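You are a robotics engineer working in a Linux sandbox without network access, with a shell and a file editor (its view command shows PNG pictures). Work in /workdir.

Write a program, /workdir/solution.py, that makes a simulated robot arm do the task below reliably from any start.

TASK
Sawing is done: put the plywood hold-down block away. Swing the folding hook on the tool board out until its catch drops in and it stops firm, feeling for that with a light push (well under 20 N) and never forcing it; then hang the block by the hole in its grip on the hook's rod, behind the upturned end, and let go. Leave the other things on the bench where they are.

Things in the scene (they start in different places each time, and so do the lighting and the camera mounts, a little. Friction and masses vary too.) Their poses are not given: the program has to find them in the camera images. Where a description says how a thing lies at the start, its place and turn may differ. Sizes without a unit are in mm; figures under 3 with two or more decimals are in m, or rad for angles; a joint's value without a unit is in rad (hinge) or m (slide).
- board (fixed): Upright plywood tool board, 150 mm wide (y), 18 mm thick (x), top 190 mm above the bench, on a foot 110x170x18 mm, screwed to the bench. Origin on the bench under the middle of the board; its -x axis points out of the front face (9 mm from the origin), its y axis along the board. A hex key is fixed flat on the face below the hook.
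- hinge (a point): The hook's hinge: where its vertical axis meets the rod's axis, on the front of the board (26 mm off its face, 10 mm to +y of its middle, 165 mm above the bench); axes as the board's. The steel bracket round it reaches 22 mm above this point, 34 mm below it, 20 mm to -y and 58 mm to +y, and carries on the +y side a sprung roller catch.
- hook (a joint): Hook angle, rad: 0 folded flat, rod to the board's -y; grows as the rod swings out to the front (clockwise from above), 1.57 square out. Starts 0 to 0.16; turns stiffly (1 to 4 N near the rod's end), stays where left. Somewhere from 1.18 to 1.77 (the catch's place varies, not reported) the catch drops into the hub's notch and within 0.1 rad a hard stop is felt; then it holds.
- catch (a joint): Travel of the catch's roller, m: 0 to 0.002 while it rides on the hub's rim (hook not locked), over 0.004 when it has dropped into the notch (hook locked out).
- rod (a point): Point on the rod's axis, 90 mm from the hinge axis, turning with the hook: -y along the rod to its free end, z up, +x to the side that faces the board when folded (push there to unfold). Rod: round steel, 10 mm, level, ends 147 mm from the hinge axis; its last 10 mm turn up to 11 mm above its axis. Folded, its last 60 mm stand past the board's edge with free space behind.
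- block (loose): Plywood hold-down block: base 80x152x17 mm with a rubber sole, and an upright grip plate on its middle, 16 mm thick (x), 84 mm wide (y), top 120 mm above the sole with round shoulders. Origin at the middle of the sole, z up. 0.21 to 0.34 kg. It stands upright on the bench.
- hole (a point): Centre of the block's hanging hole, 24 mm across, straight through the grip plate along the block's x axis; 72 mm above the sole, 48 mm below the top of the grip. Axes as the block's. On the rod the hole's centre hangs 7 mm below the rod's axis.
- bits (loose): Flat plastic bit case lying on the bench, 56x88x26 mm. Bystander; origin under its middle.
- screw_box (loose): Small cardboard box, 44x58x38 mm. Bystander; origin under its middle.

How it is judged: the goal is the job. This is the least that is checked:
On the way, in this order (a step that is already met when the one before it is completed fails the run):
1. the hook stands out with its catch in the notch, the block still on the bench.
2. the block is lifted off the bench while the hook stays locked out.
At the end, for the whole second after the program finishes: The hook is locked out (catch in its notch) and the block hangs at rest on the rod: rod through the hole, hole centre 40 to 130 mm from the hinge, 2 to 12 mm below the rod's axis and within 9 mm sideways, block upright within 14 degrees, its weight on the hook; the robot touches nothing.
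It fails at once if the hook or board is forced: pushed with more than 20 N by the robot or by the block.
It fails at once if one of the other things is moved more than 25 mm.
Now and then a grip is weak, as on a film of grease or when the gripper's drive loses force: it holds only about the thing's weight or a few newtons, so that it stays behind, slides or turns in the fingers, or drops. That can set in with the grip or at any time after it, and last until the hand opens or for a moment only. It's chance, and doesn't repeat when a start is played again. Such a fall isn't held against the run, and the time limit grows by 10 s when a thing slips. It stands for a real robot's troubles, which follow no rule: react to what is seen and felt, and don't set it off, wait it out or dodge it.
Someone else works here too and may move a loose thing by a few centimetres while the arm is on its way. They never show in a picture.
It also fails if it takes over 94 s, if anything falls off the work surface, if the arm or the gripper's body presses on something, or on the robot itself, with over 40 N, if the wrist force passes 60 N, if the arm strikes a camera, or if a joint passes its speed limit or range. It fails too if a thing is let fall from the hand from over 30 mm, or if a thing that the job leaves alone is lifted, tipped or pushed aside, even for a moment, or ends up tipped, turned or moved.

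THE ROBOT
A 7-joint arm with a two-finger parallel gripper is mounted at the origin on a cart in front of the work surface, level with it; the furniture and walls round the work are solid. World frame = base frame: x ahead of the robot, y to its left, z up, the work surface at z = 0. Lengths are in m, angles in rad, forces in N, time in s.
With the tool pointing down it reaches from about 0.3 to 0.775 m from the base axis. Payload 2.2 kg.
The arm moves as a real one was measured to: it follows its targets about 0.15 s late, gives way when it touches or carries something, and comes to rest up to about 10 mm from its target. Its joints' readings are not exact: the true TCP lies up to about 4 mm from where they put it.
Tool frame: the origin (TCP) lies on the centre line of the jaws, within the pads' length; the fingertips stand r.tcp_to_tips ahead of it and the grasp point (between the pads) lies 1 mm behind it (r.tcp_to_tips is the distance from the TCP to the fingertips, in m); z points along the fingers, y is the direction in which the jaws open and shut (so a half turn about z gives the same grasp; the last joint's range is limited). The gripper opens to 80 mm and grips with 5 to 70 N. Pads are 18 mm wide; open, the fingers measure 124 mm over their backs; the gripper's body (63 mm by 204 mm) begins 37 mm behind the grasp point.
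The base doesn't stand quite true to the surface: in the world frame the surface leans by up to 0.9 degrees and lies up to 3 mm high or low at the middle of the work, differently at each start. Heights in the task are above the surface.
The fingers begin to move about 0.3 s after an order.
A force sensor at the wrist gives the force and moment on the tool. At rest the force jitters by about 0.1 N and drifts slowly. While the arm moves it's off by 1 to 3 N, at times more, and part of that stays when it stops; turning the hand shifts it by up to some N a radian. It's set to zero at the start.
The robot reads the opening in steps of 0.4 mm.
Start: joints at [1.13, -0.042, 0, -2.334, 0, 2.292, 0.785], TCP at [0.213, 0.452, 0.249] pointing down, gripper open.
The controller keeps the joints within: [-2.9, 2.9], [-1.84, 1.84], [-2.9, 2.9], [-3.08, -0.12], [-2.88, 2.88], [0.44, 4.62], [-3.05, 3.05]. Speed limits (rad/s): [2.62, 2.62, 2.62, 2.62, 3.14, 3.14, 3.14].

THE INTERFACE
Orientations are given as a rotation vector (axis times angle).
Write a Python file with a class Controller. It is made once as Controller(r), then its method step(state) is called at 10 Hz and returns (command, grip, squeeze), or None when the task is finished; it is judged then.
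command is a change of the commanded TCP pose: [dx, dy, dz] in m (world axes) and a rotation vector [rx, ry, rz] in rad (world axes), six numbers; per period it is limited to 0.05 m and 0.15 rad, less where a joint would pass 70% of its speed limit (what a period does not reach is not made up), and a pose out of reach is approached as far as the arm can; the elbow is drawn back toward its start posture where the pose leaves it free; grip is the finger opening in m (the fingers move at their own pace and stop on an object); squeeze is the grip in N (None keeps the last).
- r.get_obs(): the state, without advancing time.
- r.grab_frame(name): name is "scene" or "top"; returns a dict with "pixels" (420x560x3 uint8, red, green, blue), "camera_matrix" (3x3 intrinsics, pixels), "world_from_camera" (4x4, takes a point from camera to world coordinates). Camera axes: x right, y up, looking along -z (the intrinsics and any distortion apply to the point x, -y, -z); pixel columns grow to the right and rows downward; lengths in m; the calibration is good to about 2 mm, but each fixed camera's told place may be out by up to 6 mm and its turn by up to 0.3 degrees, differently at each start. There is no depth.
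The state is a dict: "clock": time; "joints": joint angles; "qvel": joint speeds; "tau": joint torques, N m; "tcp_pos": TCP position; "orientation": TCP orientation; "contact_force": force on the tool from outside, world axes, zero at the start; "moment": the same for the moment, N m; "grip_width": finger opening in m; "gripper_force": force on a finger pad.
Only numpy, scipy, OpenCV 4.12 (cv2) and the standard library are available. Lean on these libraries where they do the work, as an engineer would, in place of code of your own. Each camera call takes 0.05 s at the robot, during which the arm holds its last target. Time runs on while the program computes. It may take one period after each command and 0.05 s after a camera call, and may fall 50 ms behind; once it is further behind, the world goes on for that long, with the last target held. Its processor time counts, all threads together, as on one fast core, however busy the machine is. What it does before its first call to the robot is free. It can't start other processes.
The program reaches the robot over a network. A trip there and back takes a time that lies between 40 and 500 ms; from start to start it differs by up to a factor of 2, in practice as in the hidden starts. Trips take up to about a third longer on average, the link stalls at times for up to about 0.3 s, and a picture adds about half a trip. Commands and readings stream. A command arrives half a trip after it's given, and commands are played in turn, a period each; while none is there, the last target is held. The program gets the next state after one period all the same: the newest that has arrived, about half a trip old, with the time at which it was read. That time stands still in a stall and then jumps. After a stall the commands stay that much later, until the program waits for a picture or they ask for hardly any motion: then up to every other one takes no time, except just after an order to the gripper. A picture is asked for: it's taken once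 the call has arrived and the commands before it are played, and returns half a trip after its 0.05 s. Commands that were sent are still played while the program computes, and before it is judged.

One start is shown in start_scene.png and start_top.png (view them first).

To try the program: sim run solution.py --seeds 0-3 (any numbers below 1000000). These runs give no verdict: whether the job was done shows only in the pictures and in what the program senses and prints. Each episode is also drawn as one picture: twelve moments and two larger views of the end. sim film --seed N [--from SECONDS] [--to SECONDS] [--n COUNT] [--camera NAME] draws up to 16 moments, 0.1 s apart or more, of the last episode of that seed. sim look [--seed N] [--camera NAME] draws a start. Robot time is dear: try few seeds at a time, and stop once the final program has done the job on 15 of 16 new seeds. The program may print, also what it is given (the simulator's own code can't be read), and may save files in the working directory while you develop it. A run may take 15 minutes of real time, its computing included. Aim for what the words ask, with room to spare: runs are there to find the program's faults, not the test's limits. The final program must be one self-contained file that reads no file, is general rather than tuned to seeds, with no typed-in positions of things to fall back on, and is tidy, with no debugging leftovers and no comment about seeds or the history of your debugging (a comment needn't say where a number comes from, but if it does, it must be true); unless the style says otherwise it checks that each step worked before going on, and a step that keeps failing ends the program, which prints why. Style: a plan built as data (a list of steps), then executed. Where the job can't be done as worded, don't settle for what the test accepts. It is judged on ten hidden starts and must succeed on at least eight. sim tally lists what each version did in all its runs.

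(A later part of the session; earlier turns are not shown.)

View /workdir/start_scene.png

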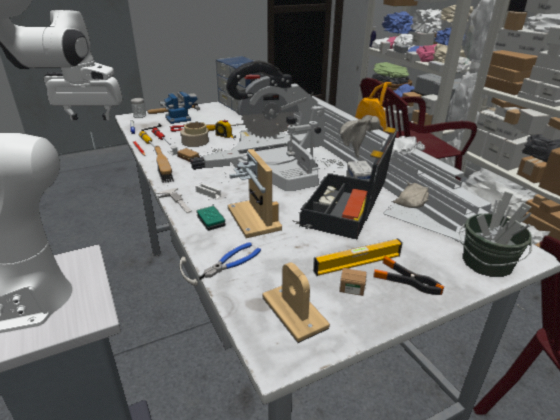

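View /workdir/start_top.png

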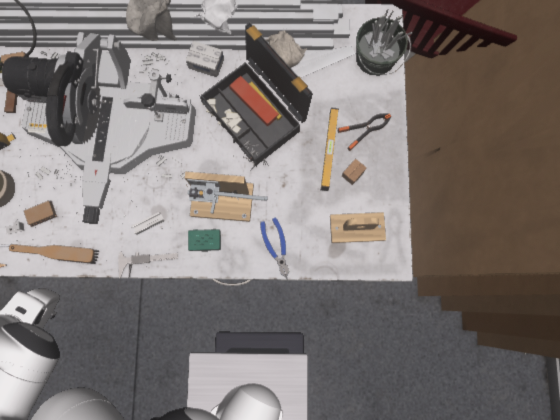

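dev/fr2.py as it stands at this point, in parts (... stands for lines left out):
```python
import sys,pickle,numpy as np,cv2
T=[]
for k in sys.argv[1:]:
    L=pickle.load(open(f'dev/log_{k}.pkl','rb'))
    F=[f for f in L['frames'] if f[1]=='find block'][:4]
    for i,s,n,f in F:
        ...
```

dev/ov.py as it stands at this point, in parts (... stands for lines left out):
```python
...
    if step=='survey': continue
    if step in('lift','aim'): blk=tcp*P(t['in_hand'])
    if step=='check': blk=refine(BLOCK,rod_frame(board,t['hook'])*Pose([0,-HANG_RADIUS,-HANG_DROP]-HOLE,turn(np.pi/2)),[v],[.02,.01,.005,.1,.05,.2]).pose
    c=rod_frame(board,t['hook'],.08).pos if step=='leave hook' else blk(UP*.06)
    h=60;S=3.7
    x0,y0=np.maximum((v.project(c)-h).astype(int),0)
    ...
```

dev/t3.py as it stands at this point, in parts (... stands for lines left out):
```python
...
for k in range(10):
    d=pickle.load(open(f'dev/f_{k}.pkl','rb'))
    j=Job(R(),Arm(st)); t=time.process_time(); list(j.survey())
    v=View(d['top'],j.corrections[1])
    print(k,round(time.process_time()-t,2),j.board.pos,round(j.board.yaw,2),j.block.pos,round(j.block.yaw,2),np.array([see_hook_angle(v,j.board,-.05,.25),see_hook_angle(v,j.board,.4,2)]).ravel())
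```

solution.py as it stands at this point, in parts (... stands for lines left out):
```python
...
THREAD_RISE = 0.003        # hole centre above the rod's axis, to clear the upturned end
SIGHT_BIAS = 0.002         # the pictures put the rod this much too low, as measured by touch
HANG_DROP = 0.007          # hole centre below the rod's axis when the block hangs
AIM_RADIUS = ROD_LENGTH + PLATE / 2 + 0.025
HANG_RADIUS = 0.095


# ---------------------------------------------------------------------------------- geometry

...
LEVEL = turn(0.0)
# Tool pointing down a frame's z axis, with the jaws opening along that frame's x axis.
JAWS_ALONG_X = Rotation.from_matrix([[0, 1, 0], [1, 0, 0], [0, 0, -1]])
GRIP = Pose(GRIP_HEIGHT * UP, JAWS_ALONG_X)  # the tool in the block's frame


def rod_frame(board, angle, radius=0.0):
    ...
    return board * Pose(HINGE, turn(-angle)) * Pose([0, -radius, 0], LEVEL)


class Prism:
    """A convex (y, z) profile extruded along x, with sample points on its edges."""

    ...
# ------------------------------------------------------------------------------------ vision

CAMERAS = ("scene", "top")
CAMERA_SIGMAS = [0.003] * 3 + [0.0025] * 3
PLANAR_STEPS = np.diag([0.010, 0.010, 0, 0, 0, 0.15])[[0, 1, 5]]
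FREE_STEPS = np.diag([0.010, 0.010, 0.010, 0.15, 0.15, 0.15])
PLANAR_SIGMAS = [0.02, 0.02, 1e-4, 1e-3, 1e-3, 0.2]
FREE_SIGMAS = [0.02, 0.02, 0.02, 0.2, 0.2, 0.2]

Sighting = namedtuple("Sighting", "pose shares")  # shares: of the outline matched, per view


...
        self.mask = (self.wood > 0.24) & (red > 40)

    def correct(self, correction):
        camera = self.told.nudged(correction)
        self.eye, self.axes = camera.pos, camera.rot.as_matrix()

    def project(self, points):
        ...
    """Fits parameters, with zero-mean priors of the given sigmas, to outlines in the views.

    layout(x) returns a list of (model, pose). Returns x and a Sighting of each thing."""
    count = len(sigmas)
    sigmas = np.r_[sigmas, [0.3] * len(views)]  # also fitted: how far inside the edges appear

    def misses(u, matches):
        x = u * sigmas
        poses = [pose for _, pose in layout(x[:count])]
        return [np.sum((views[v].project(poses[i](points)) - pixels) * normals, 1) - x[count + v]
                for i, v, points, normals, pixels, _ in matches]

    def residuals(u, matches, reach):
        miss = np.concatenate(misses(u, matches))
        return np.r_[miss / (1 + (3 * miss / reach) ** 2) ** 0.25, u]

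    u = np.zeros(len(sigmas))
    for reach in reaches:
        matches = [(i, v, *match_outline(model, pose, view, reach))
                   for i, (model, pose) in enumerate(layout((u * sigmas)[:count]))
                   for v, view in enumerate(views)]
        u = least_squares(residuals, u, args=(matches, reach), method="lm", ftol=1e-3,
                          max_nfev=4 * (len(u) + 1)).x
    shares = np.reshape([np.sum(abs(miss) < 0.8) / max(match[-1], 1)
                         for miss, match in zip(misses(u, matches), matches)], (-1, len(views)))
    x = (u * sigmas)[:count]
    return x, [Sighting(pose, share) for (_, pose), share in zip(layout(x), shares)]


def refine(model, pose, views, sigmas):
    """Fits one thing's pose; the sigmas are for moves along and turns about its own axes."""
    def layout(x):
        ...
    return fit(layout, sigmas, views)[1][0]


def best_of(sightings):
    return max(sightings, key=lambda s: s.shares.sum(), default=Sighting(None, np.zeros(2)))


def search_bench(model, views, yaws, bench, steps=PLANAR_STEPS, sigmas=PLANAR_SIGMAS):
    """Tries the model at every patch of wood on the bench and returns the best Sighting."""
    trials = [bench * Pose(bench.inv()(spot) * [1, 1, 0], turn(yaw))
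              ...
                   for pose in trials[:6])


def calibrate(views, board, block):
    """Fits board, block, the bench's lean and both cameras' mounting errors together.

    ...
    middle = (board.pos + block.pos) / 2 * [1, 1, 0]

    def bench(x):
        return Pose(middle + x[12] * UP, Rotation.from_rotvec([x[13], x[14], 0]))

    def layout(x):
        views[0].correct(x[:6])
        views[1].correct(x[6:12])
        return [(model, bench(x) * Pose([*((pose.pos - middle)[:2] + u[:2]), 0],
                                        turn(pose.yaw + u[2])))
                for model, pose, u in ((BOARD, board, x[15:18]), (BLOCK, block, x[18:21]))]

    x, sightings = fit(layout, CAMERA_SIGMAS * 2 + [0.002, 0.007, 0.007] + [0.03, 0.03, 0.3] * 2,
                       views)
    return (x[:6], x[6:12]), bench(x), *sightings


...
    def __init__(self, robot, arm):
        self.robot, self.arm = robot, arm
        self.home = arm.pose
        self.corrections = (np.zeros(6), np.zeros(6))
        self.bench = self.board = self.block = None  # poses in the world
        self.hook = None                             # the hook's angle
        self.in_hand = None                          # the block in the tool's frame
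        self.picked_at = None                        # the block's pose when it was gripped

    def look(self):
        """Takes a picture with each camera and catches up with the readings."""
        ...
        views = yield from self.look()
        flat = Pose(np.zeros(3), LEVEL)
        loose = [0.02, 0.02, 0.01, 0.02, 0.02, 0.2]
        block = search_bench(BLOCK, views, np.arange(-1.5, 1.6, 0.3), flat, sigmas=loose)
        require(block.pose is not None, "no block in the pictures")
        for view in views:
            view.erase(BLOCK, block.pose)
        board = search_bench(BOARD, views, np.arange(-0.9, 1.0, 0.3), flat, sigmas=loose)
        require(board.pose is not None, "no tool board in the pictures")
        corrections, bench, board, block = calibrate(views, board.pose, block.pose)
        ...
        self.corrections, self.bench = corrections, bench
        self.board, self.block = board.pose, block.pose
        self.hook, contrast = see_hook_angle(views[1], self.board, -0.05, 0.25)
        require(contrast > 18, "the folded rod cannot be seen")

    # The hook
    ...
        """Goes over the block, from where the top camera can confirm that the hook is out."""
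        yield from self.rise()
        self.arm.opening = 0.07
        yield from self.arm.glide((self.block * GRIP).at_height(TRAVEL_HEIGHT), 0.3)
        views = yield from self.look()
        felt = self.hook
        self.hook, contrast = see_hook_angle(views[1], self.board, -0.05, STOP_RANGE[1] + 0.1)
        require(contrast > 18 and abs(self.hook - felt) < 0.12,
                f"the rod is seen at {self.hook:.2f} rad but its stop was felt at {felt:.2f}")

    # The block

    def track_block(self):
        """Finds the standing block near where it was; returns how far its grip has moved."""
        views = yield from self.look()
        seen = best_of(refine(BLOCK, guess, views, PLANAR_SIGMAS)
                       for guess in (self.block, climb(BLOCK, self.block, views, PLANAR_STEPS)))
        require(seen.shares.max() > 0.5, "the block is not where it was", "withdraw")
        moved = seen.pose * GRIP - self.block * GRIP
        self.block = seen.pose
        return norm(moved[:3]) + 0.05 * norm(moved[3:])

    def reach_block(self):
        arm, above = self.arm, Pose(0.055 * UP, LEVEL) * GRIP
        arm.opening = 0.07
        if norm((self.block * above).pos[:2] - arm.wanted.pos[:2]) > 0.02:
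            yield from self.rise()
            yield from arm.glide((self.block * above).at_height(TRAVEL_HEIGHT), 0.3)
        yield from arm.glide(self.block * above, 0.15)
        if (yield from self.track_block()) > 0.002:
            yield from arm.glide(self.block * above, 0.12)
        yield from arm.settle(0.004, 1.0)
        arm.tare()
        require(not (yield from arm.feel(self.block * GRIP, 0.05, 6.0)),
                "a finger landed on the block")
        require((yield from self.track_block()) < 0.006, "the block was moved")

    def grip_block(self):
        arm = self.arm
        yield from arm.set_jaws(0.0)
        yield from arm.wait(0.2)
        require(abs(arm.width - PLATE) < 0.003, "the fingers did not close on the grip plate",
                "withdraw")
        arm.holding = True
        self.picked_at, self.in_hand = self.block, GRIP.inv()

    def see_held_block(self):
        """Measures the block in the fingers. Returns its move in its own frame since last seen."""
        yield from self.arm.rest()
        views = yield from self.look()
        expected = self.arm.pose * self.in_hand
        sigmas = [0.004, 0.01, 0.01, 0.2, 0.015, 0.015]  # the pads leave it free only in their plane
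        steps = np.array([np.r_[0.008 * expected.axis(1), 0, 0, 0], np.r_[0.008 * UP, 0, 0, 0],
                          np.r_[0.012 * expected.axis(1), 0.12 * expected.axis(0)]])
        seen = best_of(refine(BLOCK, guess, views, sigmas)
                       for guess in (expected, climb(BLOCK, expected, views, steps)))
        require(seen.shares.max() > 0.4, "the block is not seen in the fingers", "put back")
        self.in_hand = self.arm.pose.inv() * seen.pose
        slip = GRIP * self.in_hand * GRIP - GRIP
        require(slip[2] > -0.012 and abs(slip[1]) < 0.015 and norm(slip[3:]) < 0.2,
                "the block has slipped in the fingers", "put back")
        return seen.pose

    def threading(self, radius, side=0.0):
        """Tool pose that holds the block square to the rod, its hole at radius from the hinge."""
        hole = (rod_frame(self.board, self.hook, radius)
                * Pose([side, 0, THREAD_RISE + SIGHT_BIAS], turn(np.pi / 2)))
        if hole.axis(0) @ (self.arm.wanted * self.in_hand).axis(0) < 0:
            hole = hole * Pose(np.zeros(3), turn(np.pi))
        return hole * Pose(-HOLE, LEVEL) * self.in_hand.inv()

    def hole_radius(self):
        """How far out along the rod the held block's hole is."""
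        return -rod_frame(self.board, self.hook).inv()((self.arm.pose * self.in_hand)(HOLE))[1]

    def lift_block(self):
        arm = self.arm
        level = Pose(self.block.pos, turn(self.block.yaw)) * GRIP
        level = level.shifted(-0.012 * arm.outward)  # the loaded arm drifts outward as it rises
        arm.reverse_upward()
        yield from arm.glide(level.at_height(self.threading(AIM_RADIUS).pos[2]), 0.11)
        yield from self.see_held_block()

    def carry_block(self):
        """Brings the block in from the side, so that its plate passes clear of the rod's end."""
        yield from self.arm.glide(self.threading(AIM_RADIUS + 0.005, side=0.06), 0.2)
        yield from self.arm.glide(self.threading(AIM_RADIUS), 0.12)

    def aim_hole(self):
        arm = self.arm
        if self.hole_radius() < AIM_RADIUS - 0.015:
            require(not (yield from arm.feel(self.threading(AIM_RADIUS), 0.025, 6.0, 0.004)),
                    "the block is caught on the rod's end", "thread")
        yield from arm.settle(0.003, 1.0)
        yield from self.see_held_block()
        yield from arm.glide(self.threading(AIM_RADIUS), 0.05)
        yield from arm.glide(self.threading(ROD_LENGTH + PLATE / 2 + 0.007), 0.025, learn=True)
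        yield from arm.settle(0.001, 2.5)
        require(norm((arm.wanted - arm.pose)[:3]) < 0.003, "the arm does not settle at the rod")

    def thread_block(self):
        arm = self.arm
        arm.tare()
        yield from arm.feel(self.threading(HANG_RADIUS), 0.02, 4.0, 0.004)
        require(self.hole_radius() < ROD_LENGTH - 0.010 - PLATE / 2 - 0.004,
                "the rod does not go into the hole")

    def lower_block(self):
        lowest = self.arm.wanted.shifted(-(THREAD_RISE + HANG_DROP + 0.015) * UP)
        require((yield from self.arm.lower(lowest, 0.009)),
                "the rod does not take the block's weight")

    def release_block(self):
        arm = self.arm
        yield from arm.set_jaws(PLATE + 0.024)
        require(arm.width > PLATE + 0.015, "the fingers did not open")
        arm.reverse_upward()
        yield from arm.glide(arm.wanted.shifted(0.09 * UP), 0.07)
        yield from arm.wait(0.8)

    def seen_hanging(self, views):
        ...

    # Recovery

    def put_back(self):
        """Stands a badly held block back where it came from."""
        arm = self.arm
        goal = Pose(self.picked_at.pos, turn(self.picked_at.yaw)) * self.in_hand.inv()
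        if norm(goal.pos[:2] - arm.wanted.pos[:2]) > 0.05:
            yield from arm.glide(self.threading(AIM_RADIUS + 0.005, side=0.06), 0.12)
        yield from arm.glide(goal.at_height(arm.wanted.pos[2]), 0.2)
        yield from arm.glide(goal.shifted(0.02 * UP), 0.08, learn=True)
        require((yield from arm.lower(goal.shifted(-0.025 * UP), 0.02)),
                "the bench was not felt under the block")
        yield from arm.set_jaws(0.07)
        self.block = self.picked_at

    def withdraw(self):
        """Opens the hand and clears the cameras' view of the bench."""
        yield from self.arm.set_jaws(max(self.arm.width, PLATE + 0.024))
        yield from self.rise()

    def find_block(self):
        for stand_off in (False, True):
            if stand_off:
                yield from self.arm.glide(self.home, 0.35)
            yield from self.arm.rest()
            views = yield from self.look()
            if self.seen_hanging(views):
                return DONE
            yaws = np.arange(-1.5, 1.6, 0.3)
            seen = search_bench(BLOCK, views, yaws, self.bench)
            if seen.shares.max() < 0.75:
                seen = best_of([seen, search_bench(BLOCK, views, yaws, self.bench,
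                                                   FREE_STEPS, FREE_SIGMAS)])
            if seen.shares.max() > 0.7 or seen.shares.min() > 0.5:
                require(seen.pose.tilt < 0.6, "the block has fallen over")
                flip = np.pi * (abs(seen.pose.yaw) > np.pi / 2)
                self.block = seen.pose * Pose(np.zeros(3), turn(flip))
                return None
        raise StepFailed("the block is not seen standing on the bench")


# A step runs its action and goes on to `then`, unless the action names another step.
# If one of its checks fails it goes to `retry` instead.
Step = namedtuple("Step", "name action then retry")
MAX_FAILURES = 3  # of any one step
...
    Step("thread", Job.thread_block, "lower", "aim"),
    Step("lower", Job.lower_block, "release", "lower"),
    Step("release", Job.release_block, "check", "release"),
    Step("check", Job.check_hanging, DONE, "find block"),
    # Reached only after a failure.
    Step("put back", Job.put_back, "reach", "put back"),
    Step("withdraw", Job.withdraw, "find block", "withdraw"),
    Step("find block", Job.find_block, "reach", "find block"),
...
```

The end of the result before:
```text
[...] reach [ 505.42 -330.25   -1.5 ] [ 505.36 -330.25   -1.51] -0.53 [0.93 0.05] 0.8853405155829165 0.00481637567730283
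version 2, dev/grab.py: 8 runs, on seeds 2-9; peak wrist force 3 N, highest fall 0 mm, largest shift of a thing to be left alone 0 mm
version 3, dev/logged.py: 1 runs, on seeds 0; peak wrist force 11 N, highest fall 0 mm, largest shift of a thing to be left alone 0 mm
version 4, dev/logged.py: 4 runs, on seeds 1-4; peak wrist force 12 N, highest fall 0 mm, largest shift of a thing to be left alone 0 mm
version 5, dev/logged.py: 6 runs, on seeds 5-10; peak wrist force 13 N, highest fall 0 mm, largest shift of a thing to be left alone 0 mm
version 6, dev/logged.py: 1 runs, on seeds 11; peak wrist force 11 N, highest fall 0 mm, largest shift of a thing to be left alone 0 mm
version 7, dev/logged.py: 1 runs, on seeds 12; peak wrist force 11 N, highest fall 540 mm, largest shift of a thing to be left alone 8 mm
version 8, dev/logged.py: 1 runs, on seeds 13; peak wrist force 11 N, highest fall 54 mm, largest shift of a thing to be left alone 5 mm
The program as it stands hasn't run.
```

View /workdir/pics/part_0_12.png

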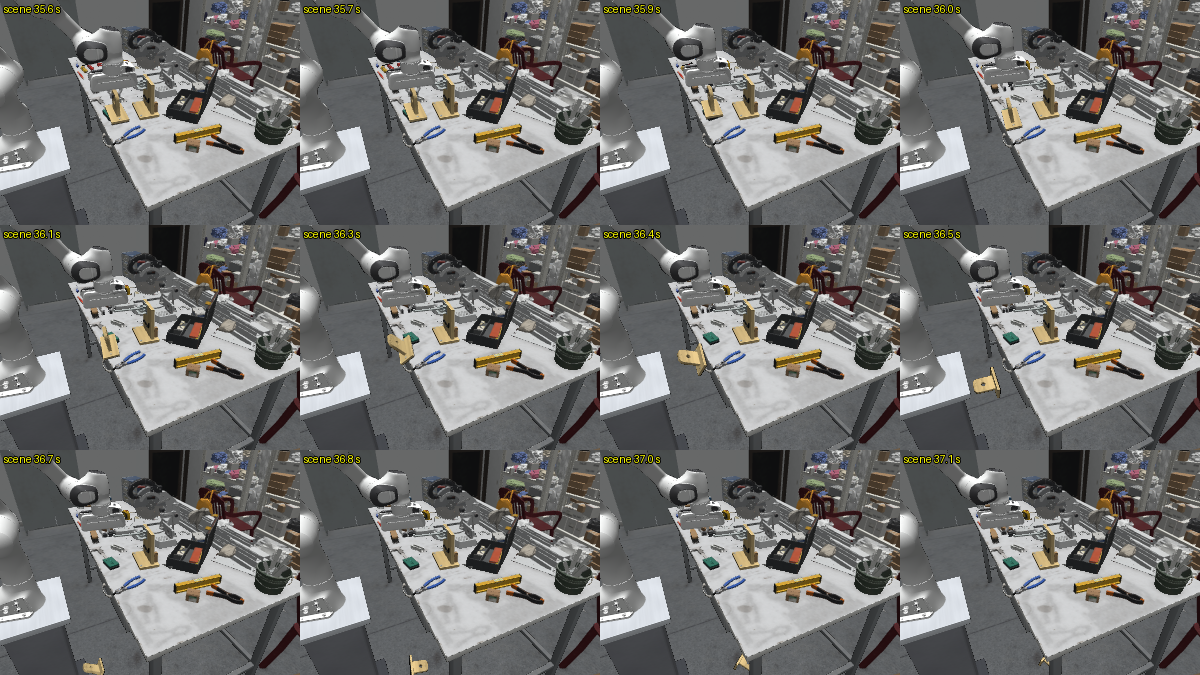

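```bash
cd /workdir; python3 dev/ov.py 11; cat > dev/t5.py <<'E'
import sys,pickle,time; sys.path.insert(0,'.')
from solution import *
np.set_printoptions(precision=2,suppress=True,linewidth=170)
P=lambda v: Pose(v[:3],Rotation.from_rotvec(v[3:]))
T=[]
for k in range(14):
    L=pickle.load(open(f'dev/log_{k}.pkl','rb')); t=L['t'][-1]; b=P(t['board'])
    f=[f for f in L['frames'] if f[1]=='leave hook'][1]; v=View(f[3],L['corr'][1])
    r=rod_frame(b,t['hook']); X,Y=np.meshgrid(np.arange(-.02,.02,.0003),np.arange(.03,-.16,-.0003))
    px=v.project(r(np.dstack([X,Y,0*X]))).astype(np.float32)
    im=cv2.remap(f[3]['pixels'],px[...,0],px[...,1],cv2.INTER_CUBIC)
    im[::12,[50,83]]=(255,0,0); cv2.putText(im,str(k),(3,20),0,.6,(0,0,255),2); T.append(im)
    print(k,see_hook_angle(v,b,0,2))
cv2.imwrite('dev/d.png',np.hstack(T)[...,::-1])
E
python3 dev/t5.py
```

View /workdir/dev/c.png

View /workdir/dev/d.png

```text
lift [-1.07  6.42 -8.24  0.1   0.57 -0.09]
aim [-6.21 -0.18 -0.78  0.22  0.69 -0.28]
0 (np.float64(1.3), np.float32(29.318775))
1 (np.float64(1.54), np.float32(46.943993))
2 (np.float64(1.368), np.float32(45.679066))
3 (np.float64(1.456), np.float32(37.65385))
4 (np.float64(1.56), np.float32(39.56596))
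5 (np.float64(1.3), np.float32(41.917385))
6 (np.float64(1.436), np.float32(35.9055))
7 (np.float64(1.312), np.float32(49.62804))
8 (np.float64(1.54), np.float32(27.265266))
9 (np.float64(1.296), np.float32(29.458576))
10 (np.float64(1.588), np.float32(46.47414))
11 (np.float64(1.26), np.float32(37.309624))
12 (np.float64(1.6320000000000001), np.float32(24.97685))
13 (np.float64(1.248), np.float32(27.648523))
```

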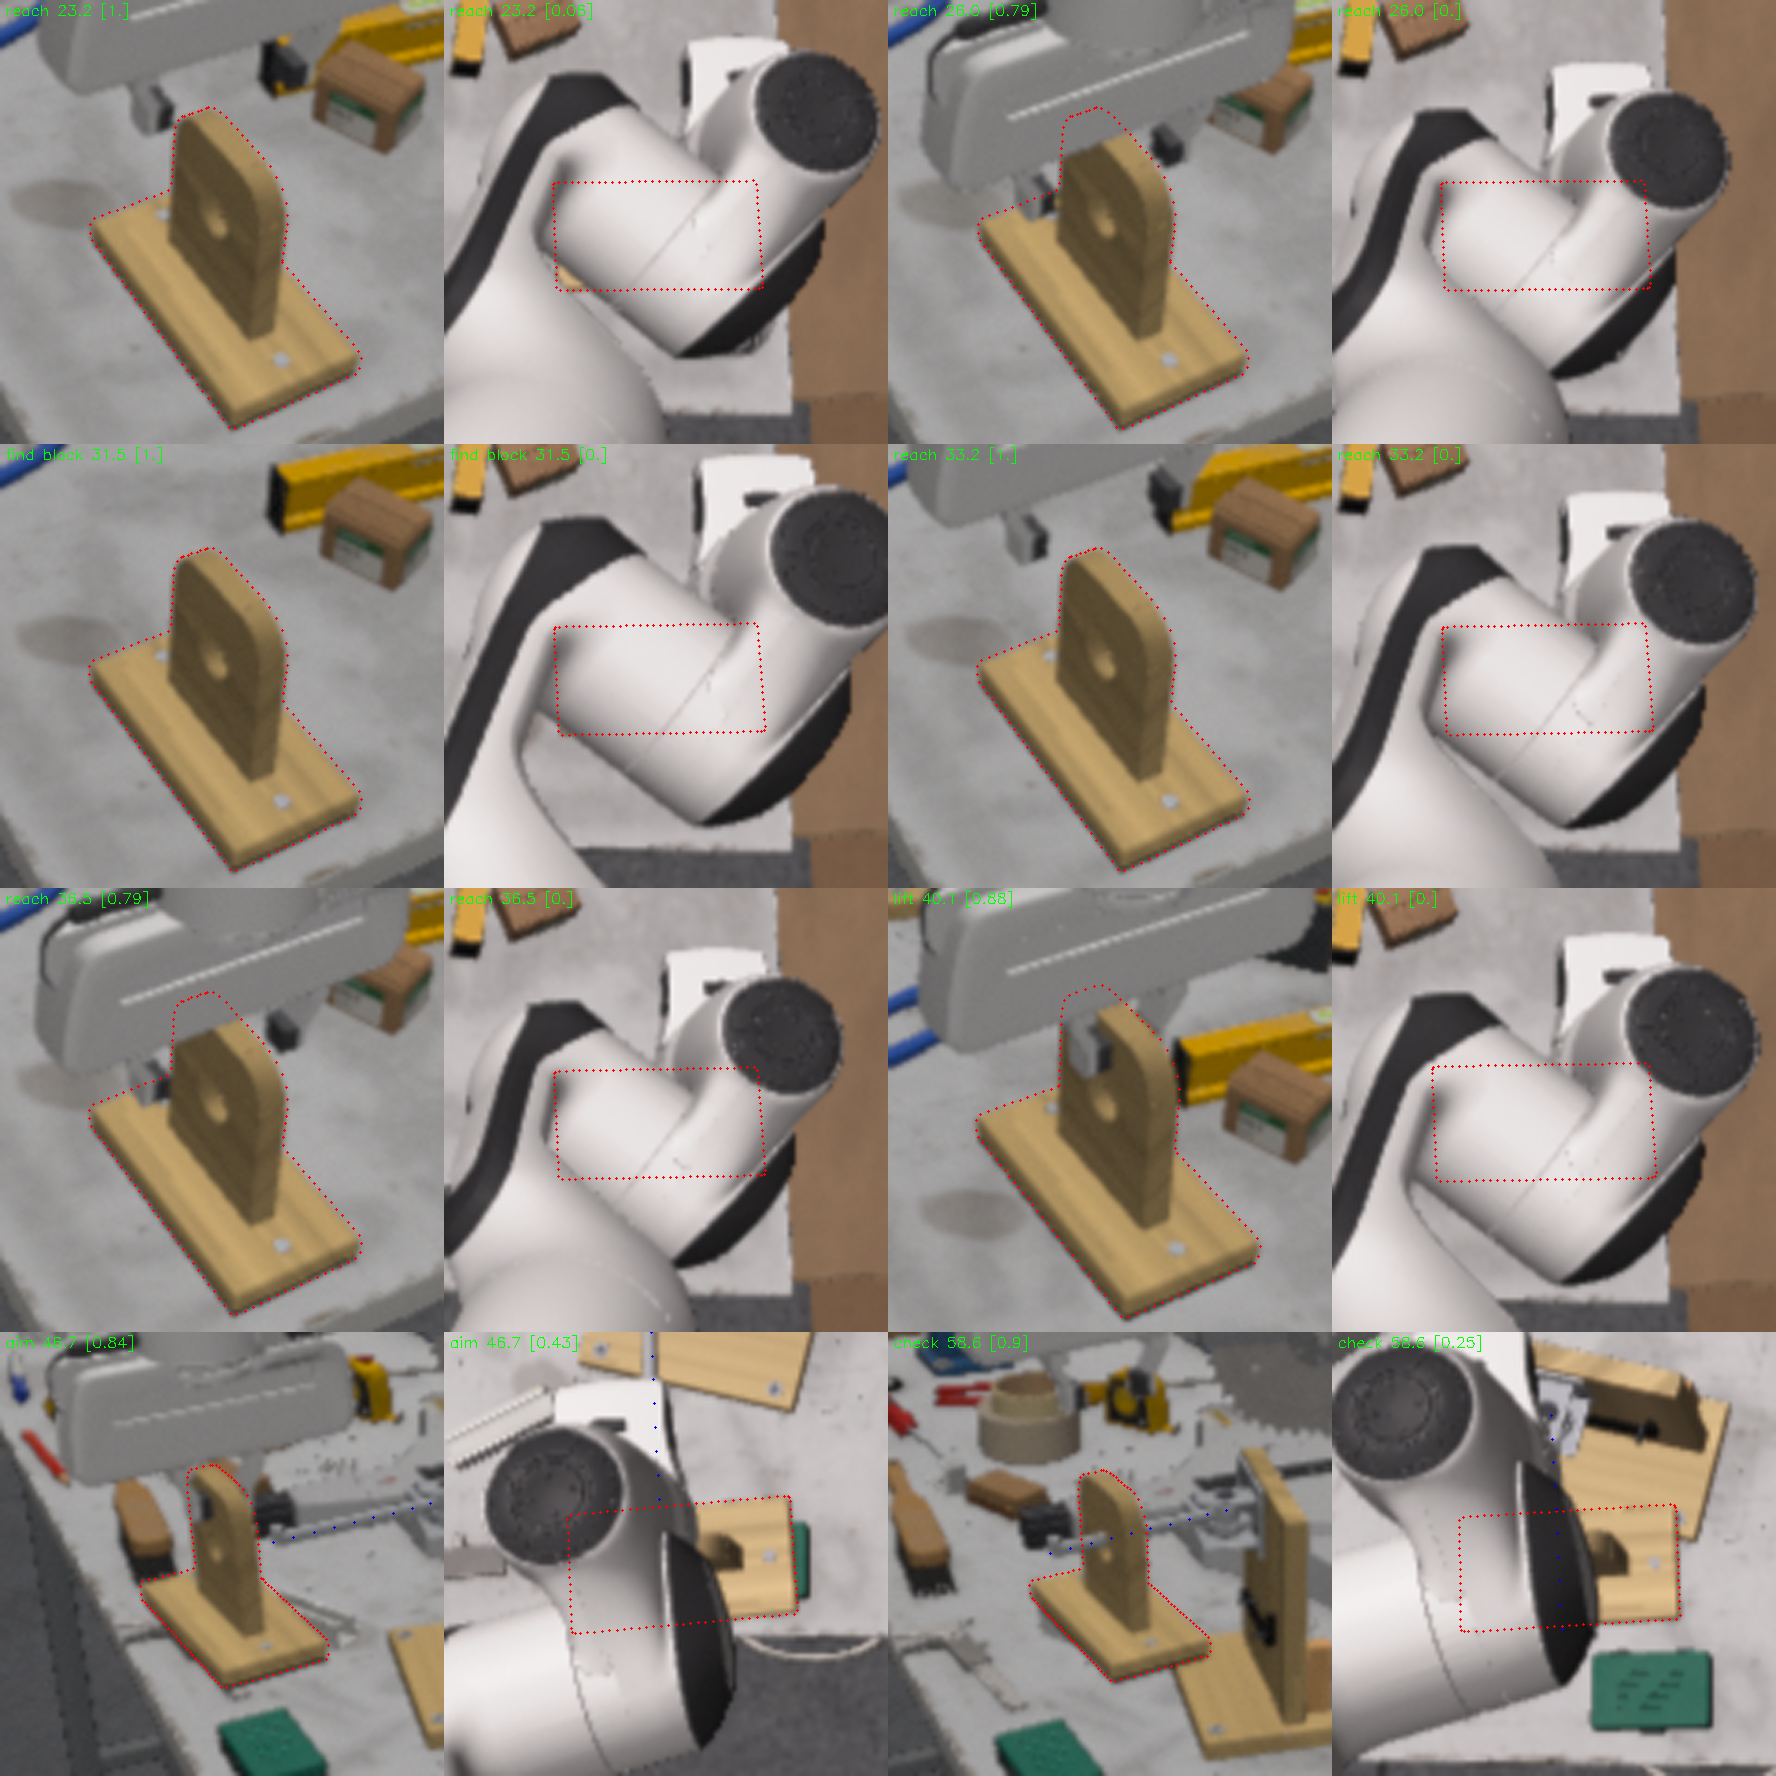

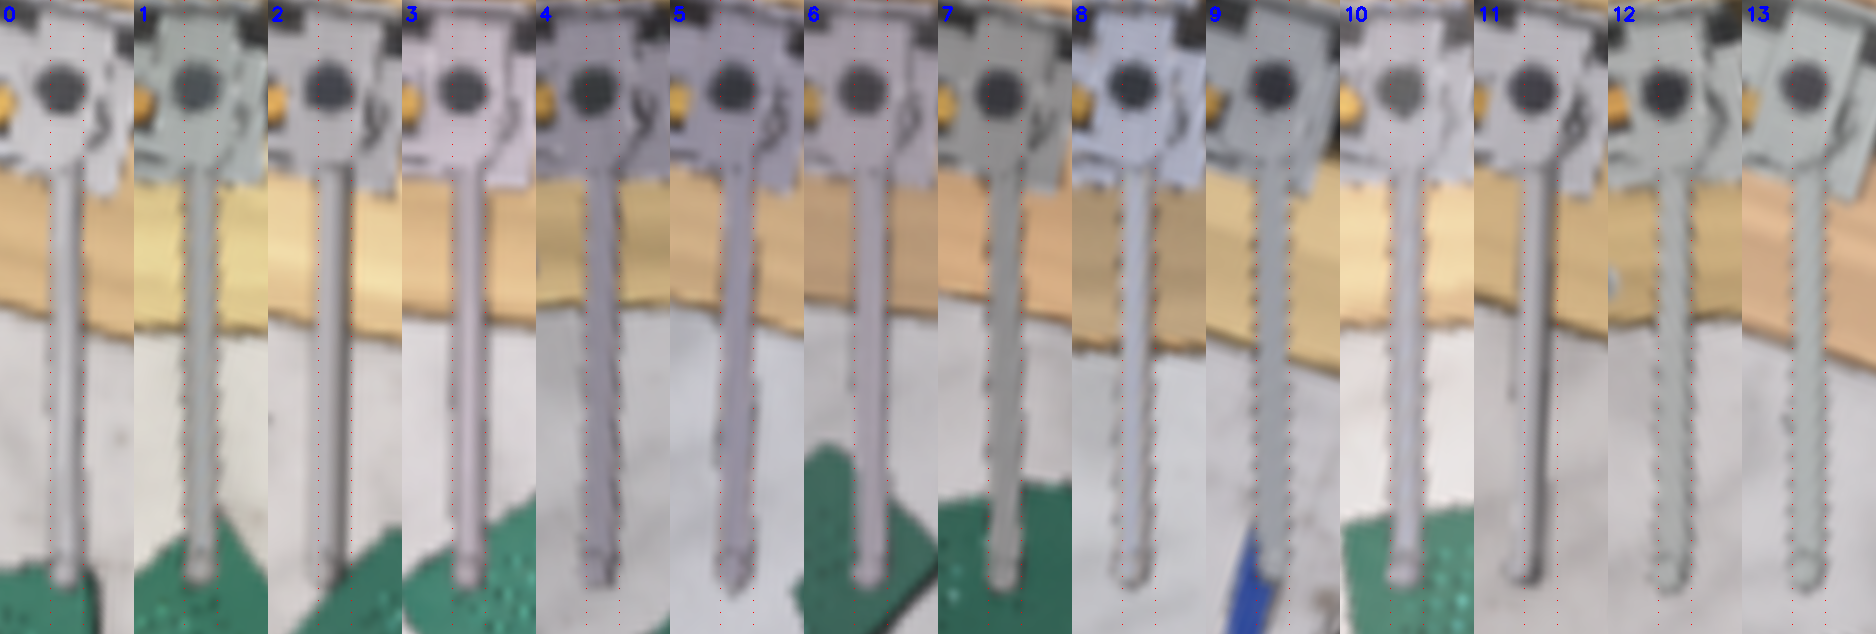

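```bash
cd /workdir; cp solution.py dev/v1.py; python3 - <<'E'
s=open('solution.py').read()
def rep(a,b):
    global s
    assert s.count(a)==1,(s.count(a),a)
    s=s.replace(a,b)
def between(a,b,new):
    global s
    i=s.index(a); j=s.index(b,i); s=s[:i]+new+s[j:]

# edge inset is part of each camera's correction
rep("""        camera = self.told.nudged(correction)
""","""        \"\"\"Sets the camera's mounting error (six numbers) and how far inside edges appear.\"\"\"
        camera, self.inset = self.told.nudged(correction[:6]), correction[6]
""")
rep("CAMERA_SIGMAS = [0.003] * 3 + [0.0025] * 3","CAMERA_SIGMAS = [0.003] * 3 + [0.0025] * 3 + [0.5]  # place, turn, edge inset in pixels")
between("    count = len(sigmas)\n","    def residuals","""    def misses(u, matches):
        poses = [pose for _, pose in layout(u * sigmas)]
        return [np.sum((view.project(poses[i](points)) - pixels) * normals, 1) - view.inset
                for i, view, points, normals, pixels, _ in matches]

""")
rep("""        matches = [(i, v, *match_outline(model, pose, view, reach))
                   for i, (model, pose) in enumerate(layout((u * sigmas)[:count]))
                   for v, view in enumerate(views)]""","""        matches = [(i, view, *match_outline(model, pose, view, reach))
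                   for i, (model, pose) in enumerate(layout(u * sigmas)) for view in views]""")
rep("    x = (u * sigmas)[:count]\n","    x = u * sigmas\n")
between("def refine(","def best_of","""def refine(model, pose, views, sigmas, pivot=np.zeros(3)):
    \"\"\"Fits one thing's pose; the sigmas are for moves along its axes and turns about pivot.\"\"\"
    def layout(x):
        rot = Rotation.from_rotvec(x[3:])
        return [(model, pose * Pose(x[:3] + pivot - rot.apply(pivot), rot))]
    return fit(layout, sigmas, views)[1][0]


""")
rep("x[12] * UP, Rotation.from_rotvec([x[13], x[14], 0])","x[14] * UP, Rotation.from_rotvec([x[15], x[16], 0])")
rep("views[0].correct(x[:6])\n        views[1].correct(x[6:12])","views[0].correct(x[:7])\n        views[1].correct(x[7:14])")
rep("(BOARD, board, x[15:18]), (BLOCK, block, x[18:21])","(BOARD, board, x[17:20]), (BLOCK, block, x[20:23])")
rep("return (x[:6], x[6:12]),","return (x[:7], x[7:14]),")
rep("(np.zeros(6), np.zeros(6))","(np.zeros(7), np.zeros(7))")
between("def search_bench(","def calibrate","""def search(model, trials, views, steps=PLANAR_STEPS, sigmas=PLANAR_SIGMAS):
    \"\"\"Refines the most promising of the trial poses and returns the best Sighting.\"\"\"
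    trials = sorted(trials, key=lambda pose: -overlap(model, pose, views))
    return best_of(refine(model, climb(model, pose, views, steps), views, sigmas)
                   for pose in trials[:6])


def standing_poses(views, bench, yaws):
    \"\"\"Trial poses for a thing that stands at any patch of wood on the bench.\"\"\"
    return [bench * Pose(bench.inv()(spot) * [1, 1, 0], turn(yaw))
            for view in views for spot in view.wood_spots() for yaw in yaws]


""")
rep("""Sighting = named""","""BLOCK_YAWS = np.arange(-1.5, 1.6, 0.3)  # it looks the same after a half turn
BOARD_YAWS = np.arange(-0.9, 1.0, 0.3)  # it faces the robot

Sighting = named""")
rep("search_bench(BLOCK, views, np.arange(-1.5, 1.6, 0.3), flat, sigmas=loose)","search(BLOCK, standing_poses(views, flat, BLOCK_YAWS), views, sigmas=loose)")
rep("search_bench(BOARD, views, np.arange(-0.9, 1.0, 0.3), flat, sigmas=loose)","search(BOARD, standing_poses(views, flat, BOARD_YAWS), views, sigmas=loose)")
rep("require(contrast > 18, \"the folded","require(contrast > 15, \"the folded")
rep("""self.hook, contrast = see_hook_angle(views[1], self.board, -0.05, STOP_RANGE[1] + 0.1)
        require(contrast > 18 and abs""","""self.hook, _ = see_hook_angle(views[1], self.board, -0.05, STOP_RANGE[1] + 0.1)
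        require(abs""")

# grips
rep("""GRIP = Pose(GRIP_HEIGHT * UP, JAWS_ALONG_X)  # the tool in the block's frame
""","""# The tool in the block's frame: straight down for choice, else leaning over a shoulder.
GRIPS = [Pose([0, -0.025 * lean, GRIP_HEIGHT], Rotation.from_rotvec([lean, 0, 0]) * JAWS_ALONG_X)
         for lean in (0, -0.3, 0.3, -0.5, 0.5, -0.7, 0.7)]
BACK_OFF = Pose([0, 0, -0.055], LEVEL)  # in the tool's frame: fingers clear of the grip plate
""")
rep("""class Prism:""","""def hand_clearance(tool, points):
    \"\"\"Least distance from points to the space that the open hand sweeps on its way to tool.\"\"\"
    x, y, z = tool.inv()(points).T
    body = np.c_[abs(x) - 0.032, abs(y) - 0.102, z + 0.038]
    fingers = np.c_[abs(x) - 0.011, abs(y) - 0.057, z - 0.008]
    return norm(np.maximum(np.vstack([body, fingers]), 0), axis=1).min()


class Prism:""")
rep("""        self.in_hand = None                          # the block in the tool's frame
        self.picked_at = None                        # the block's pose when it was gripped
""","""        self.grip = GRIPS[0]                         # the tool in the block's frame, as planned
        self.in_hand = None                          # the block in the tool's frame, as seen
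        self.parking = None                          # where the block was first gripped
""")
rep("(self.block * GRIP).at_height(TRAVEL_HEIGHT), 0.3)\n        views","(self.block * self.grip).at_height(TRAVEL_HEIGHT), 0.3)\n        views")
between("    def track_block(","    def aim_hole","""    def track_block(self):
        \"\"\"Finds the standing block near where it was; returns how far its grip has moved.\"\"\"
        views = yield from self.look()
        seen = refine(BLOCK, self.block, views, PLANAR_SIGMAS)
        if seen.shares.max() < 0.85:
            grid = np.linspace(-0.045, 0.045, 7)
            nearby = [self.block.shifted([x, y, 0]) for x in grid for y in grid]
            found = search(BLOCK, nearby, views)
            if found.shares.sum() > seen.shares.sum() + 0.05:
                seen = found
        require(seen.shares.max() > 0.5, "the block is not where it was", "withdraw")
        moved = seen.pose * self.grip - self.block * self.grip
        self.block = seen.pose
        return norm(moved[:3]) + 0.05 * norm(moved[3:])

    def choose_grip(self):
        \"\"\"Takes the most upright grip that keeps the hand clear of the rod and the board.\"\"\"
        rod = rod_frame(self.board, self.hook)(np.linspace([0, 0, 0], [0, -ROD_LENGTH, 0.003], 30))
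        obstacles = np.vstack([rod, self.board(BOARD.points)])
        clear = [grip for grip in GRIPS if hand_clearance(self.block * grip, obstacles) > 0.017]
        require(clear, "the block stands where the hand cannot get at it")
        self.grip = min(clear, key=lambda grip: (self.block * grip).axis(2)[2])

    def reach_block(self):
        arm = self.arm
        arm.opening = 0.07
        self.choose_grip()
        above = self.block * self.grip * BACK_OFF
        if norm(above.pos[:2] - arm.wanted.pos[:2]) > 0.045:
            yield from self.rise()
            yield from arm.glide(above.at_height(TRAVEL_HEIGHT), 0.3)
        elif above.pos[2] > arm.wanted.pos[2] + 0.01:
            yield from arm.glide(arm.wanted * BACK_OFF, 0.12)
        yield from arm.glide(above, 0.15)
        if (yield from self.track_block()) > 0.002:
            yield from arm.glide(self.block * self.grip * BACK_OFF, 0.12)
        yield from arm.settle(0.004, 1.0)
        arm.tare()
        require(not (yield from arm.feel(self.block * self.grip, 0.05, 6.0)),
                "the hand landed on something")
        require((yield from self.track_block()) < 0.006, "the block was moved")

    def grip_block(self):
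        arm = self.arm
        yield from arm.set_jaws(0.0)
        yield from arm.wait(0.2)
        require(abs(arm.width - PLATE) < 0.003, "the fingers did not close on the grip plate")
        arm.holding = True
        self.in_hand = self.grip.inv()
        self.parking = self.parking or self.block

    def see_held_block(self):
        \"\"\"Measures where the block sits in the fingers, and checks that it still sits well.\"\"\"
        yield from self.arm.rest()
        views = yield from self.look()
        expected = self.arm.pose * self.in_hand
        sigmas = [0.004, 0.003, 0.01, 0.2, 0.015, 0.015]  # it can slide down or swing on the pads
        steps = np.array([np.r_[0.008 * UP, 0, 0, 0],
                          np.r_[0.012 * expected.axis(1), 0.12 * expected.axis(0)]])
        seen = best_of(refine(BLOCK, guess, views, sigmas, self.grip.pos)
                       for guess in (expected, climb(BLOCK, expected, views, steps)))
        require(seen.shares.max() > 0.4, "the block is not seen in the fingers", "put back")
        self.in_hand = self.arm.pose.inv() * seen.pose
        slip = self.in_hand.inv() - self.grip
        require(slip[2] < 0.012 and abs(slip[1]) < 0.015 and norm(slip[3:]) < 0.2,
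                "the block has slipped in the fingers", "put back")

    def threading(self, radius, side=0.0):
        \"\"\"Tool pose that holds the block square to the rod, its hole at radius from the hinge.\"\"\"
        hole = (rod_frame(self.board, self.hook, radius)
                * Pose([side, 0, THREAD_RISE + SIGHT_BIAS], turn(np.pi / 2)))
        if hole.axis(0) @ (self.arm.wanted * self.in_hand).axis(0) < 0:
            hole = hole * Pose(np.zeros(3), turn(np.pi))
        return hole * Pose(-HOLE, LEVEL) * self.in_hand.inv()

    def hole_place(self):
        \"\"\"Radius and side of the held block's hole, as threading() takes them.\"\"\"
        x, y, _ = rod_frame(self.board, self.hook).inv()((self.arm.pose * self.in_hand)(HOLE))
        return -y, x

    def lift_block(self):
        \"\"\"Lifts back along the fingers; from under the rod, it first draws the block out low.\"\"\"
        arm, back = self.arm, -self.arm.wanted.axis(2)
        level = Pose(self.block.pos, turn(self.block.yaw)) * self.grip

        def lifted(height):
            return level.shifted(back * (height - level.pos[2]) / back[2])

        arm.reverse_upward()
        radius, side = self.hole_place()
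        if abs(side) < 0.065 and radius < AIM_RADIUS - 0.01:
            low = self.board(0.033 * UP)[2] + GRIP_HEIGHT
            yield from arm.glide(lifted(low), 0.05, learn=True)
            level = level.shifted((radius - AIM_RADIUS) * rod_frame(self.board, self.hook).axis(1))
            yield from arm.glide(lifted(low), 0.05, learn=True)
        level = level.shifted(-0.012 * arm.outward)  # the loaded arm drifts outward as it rises
        yield from arm.glide(lifted(self.threading(AIM_RADIUS).pos[2]), 0.11)
        yield from self.see_held_block()

    def carry_block(self):
        \"\"\"Keeps well in from the bench's front edge, then rounds the rod's end.\"\"\"
        _, side = self.hole_place()
        for radius, offset in WAY_IN:
            if abs(side) > offset:
                yield from self.arm.glide(self.threading(radius, offset * np.sign(side)), 0.22)

""")
rep("""HANG_RADIUS = 0.095
""","""HANG_RADIUS = 0.095
WAY_IN = [(0.120, 0.13), (AIM_RADIUS, 0.055), (AIM_RADIUS, 0.0)]  # hole's radius and side offset
""")
rep("PLATE / 2 + 0.025","PLATE / 2 + 0.022")
s=s.replace("self.hole_radius()","self.hole_place()[0]")
between("    def put_back(","    def withdraw","""    def put_back(self):
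        \"\"\"Stands a badly held block back where it came from.\"\"\"
        arm = self.arm
        goal = self.parking * self.in_hand.inv()
        for radius, offset in WAY_IN[-2::-1]:
            if self.hole_place()[1] < offset:
                yield from arm.glide(self.threading(radius, offset), 0.22)
        yield from arm.glide(goal.at_height(arm.wanted.pos[2]), 0.22)
        yield from arm.settle(0.004, 1.0)
        yield from arm.glide(goal.shifted(0.02 * UP), 0.08, learn=True)
        require((yield from arm.lower(goal.shifted(-0.025 * UP), 0.02)),
                "the bench was not felt under the block")
        yield from arm.set_jaws(0.07)
        self.block = self.parking

""")
between("    def find_block(","# A step runs","""    def find_block(self):
        \"\"\"Looks for a lost block: on the rod, where it stood, then anywhere on the bench.\"\"\"
        views = yield from self.look()
        if self.seen_hanging(views):
            return DONE
        seen = search(BLOCK, [self.block], views)
        if seen.shares.max() < 0.8 or norm(seen.pose.pos - self.block.pos) > 0.03:
            yield from self.arm.glide(self.home, 0.35)
            views = yield from self.look()
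            if self.seen_hanging(views):
                return DONE
            trials = standing_poses(views, self.bench, BLOCK_YAWS)
            seen = best_of([search(BLOCK, trials, views),
                            search(BLOCK, trials, views, FREE_STEPS, FREE_SIGMAS)])
            require(seen.shares.mean() > 0.5 and seen.pose.tilt < 0.6,
                    "the block is not seen standing on the bench")
            self.hook, _ = see_hook_angle(views[1], self.board, self.hook - 0.12, self.hook + 0.12)
        half_turns = abs(seen.pose.yaw) > np.pi / 2
        self.block = seen.pose * Pose(np.zeros(3), turn(np.pi * half_turns))
        return None


""")
open('solution.py','w').write(s)
E
cat > dev/t6.py <<'E'
import sys,pickle,time; sys.path.insert(0,'.')
import solution
from solution import *
np.set_printoptions(precision=1,suppress=True,linewidth=190)
def run(g):
    try:
        while True: next(g)
    except StopIteration as e: return e.value
def variant(view,board,a,b,mode):
    angles = np.arange(1,2,0.004)
    outward = np.c_[-np.sin(angles), -np.cos(angles), 0 * angles][:, None]
    across = np.cross(outward, UP)
    axis = HINGE + outward * np.linspace(0.045, ROD_LENGTH - 0.004, 40)[:, None]
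    def colour(offset):
        pixels = view.project(board(axis + offset * across))
        return np.stack([sample(channel, pixels) for channel in view.colours], -1)
    l,r=(norm(colour(s*a)-colour(s*b),axis=-1) for s in(1,-1))
    c=[((l*r)**.25),np.sqrt(l)+np.sqrt(r),l+r,np.sqrt(l+r)][mode].mean(1)
    return angles[c.argmax()]
class R:
    def grab_frame(s,n): return cur[CAMERAS.index(n)][3]
out=[];V=[]
combos=[(a,b,m) for a,b in((.007,.003),(.008,.003),(.0075,.004)) for m in range(4)]
for k in list(range(12))+[13]:
    L=pickle.load(open(f'dev/log_{k}.pkl','rb')); F=L['frames']; j=None; line=''
    for cur in zip(F[::2],F[1::2]):
        st=L['t'][min(cur[0][0]+1,len(L['t'])-1)]['st']; step=cur[0][1]
        if j is None: j=Job(R(),Arm(st))
        j.arm.state=st; t=time.process_time()
        try:
          if step=='survey': run(j.survey())
          if step=='leave hook':
            v=run(j.look())[1]; j.hook=see_hook_angle(v,j.board,0,2)[0]; hs=np.array([variant(v,j.board,*c) for c in combos])
          if step=='reach': m=run(j.track_block()); line+=f' trk {m*1e3:.1f}/{time.process_time()-t:.2f}'; j.in_hand=j.grip.inv()
          if step in('lift','aim'): run(j.see_held_block()); line+=f' {step} {(j.in_hand.inv()-j.grip)[:3]*1e3}'
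          if step=='check':
            views=run(j.look()); rod=rod_frame(j.board,j.hook)
            p=refine(BLOCK,rod*Pose([0,-HANG_RADIUS,-HANG_DROP]-HOLE,turn(np.pi/2)),views,[.02,.01,.005,.1,.05,.2]).pose
            h=rod.inv()(p(HOLE))*1e3; V.append(h[0]+(hs-j.hook)*95)
        except StepFailed as e: line+=' FAIL '+str(e)
        if step=='find block' and k==13: j.block=Pose(L['t'][cur[0][0]+2]['block'][:3],Rotation.from_rotvec(L['t'][cur[0][0]+2]['block'][3:]))
    j.arm.state=[t for t in L['t'] if t['step']=='lower'][-1]['st']
    c=rod_frame(j.board,j.hook).inv()((j.arm.pose*j.in_hand)(HOLE))*1e3; out.append(np.r_[c,h])
    print(k,out[-1],line)
print(np.mean(out,0),np.std(out,0)); print(np.mean(V,0),np.std(V,0),np.abs(V).max(0),sep='\n')
E
python3 dev/t6.py; sed -i 's/corrections\[1\]/corrections[1]/' dev/t3.py; python3 dev/t3.py
```

```text
0 [  1.  -93.5  -4.2   0.7 -93.6  -4.5]  trk 0.2/0.01 trk 0.1/0.10 lift [-0.5  1.9 -0.9] aim [-2.5  0.2 -1.9]
1 [  1.1 -96.4  -4.7   0.7 -96.6  -4.6]  trk 0.2/0.02 trk 0.1/0.02 lift [-0.  2.  0.] aim [-0.8  2.8 -2. ]
2 [ -0.3 -94.6  -5.3  -0.3 -94.4  -5.5]  trk 18.9/0.02 trk 0.3/0.14 lift [-0.  -1.2  1.6] aim [-0.1 -1.   0.9]
3 [  1.7 -95.9  -5.3   1.4 -96.5  -6. ]  trk 24.9/0.13 trk 0.1/0.14 lift [ 3.8  1.8 -0.6] aim [1.6 3.1 1.4]
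4 [  2.3 -93.6  -2.6  -0.2 -93.1  -5.1]  trk 0.2/0.02 trk 0.1/0.14 lift [0.5 0.3 0.6] aim [ 3.6  2.5 -1. ]
5 [  0.3 -94.7  -4.   -0.5 -94.7  -5. ]  trk 0.3/0.02 trk 0.2/0.03 lift [ 1.4 -1.1  1.5] aim [0.4 0.4 2. ]
6 [  1.3 -94.8  -4.1   0.3 -94.4  -4.4]  trk 0.1/0.02 trk 0.1/0.03 lift [-0.8  1.1 -0.8] aim [ 1.5  1.7 -1.2]
7 [  2.1 -94.7  -4.2   1.2 -94.6  -4.7]  trk 0.3/0.02 trk 0.1/0.13 lift [ 3.1  2.5 -1.1] aim [2.9 3.6 1.2]
8 [  0.  -95.   -4.7  -0.1 -95.   -4.8]  trk 15.9/0.14 trk 0.3/0.14 lift [-1.1  1.8 -1.9] aim [-1.4  2.1 -0.2]
9 [  0.  -95.2  -5.1   0.2 -95.1  -4.5]  trk 21.9/0.03 trk 0.1/0.02 lift [-1.4  0.5  0.6] aim [-1.4  1.4 -1.1]
10 [  0.9 -95.7  -4.2   0.5 -95.4  -4. ]  trk 0.1/0.02 trk 0.4/0.14 lift [-2.1 -0.1  0. ] aim [-1.6  2.  -1.6]
11 [ -0.2 -94.8  -3.6  -2.2 -95.3  -5.5]  trk 0.1/0.02 trk 0.1/0.13 trk 5.9/0.02 trk 0.1/0.11 lift [ 5.1 -0.5  1.8] aim [ 7.   2.6 -0.1]
13 [  0.1 -98.8  -5.   -0.1 -98.   -5.1]  trk 32.5/0.13 trk 0.0/0.02 trk 0.0/0.02 trk 0.1/0.02 lift [-0.8  0.8  0.1] FAIL the block has slipped in the fingers trk 0.3/0.02 trk 0.2/0.14 lift [-3.3  1.8  0.1] aim [-3.7  1.3  0.3]
[  0.8 -95.2  -4.4   0.1 -95.1  -4.9] [0.8 1.3 0.7 0.9 1.3 0.5]
[0.1 0.3 0.4 0.4 0.3 0.4 0.3 0.3 0.6 0.5 0.5 0.5]
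[0.9 1.2 1.3 1.3 0.9 0.8 0.8 0.8 0.5 0.5 0.6 0.6]
[2.2 3.7 3.7 3.7 2.2 1.7 1.7 1.7 1.4 1.3 1.3 1.3]
0 0.39 [ 0.606  0.107 -0.001] 0.19 [ 0.448 -0.258 -0.001] -0.33 [ 0.054 60.743  1.416 12.324]
1 0.33 [0.623 0.065 0.003] -0.22 [ 0.528 -0.334 -0.001] 0.32 [ 0.134 45.309  0.596 10.23 ]
2 0.37 [0.641 0.098 0.002] -0.19 [ 0.571 -0.309 -0.003] 0.49 [ 0.098 56.788  0.512 11.305]
3 0.35 [ 0.611  0.074 -0.   ] -0.08 [ 0.542 -0.267 -0.001] 0.37 [ 0.146 51.805  0.544 10.626]
4 0.33 [ 0.608  0.101 -0.001] -0.19 [ 0.536 -0.341  0.001] 0.31 [ 0.098 49.071  0.576 10.448]
5 0.35 [0.603 0.106 0.001] -0.2 [ 0.484 -0.271 -0.002] -0.59 [ 0.102 55.961  0.476  7.793]
6 0.37 [0.573 0.114 0.001] -0.05 [ 0.454 -0.325  0.   ] -0.25 [ 0.154 33.423  1.     7.077]
7 0.32 [0.568 0.093 0.002] -0.12 [ 0.53  -0.323 -0.003] 0.19 [ 0.062 56.409  1.16   9.945]
8 0.36 [ 0.637  0.138 -0.001] 0.12 [ 0.566 -0.341  0.001] -0.01 [ 0.11  51.716  0.596  7.692]
9 0.39 [ 0.638  0.009 -0.   ] 0.12 [ 0.516 -0.24   0.001] -0.06 [ 0.122 48.964  1.32  12.359]
```

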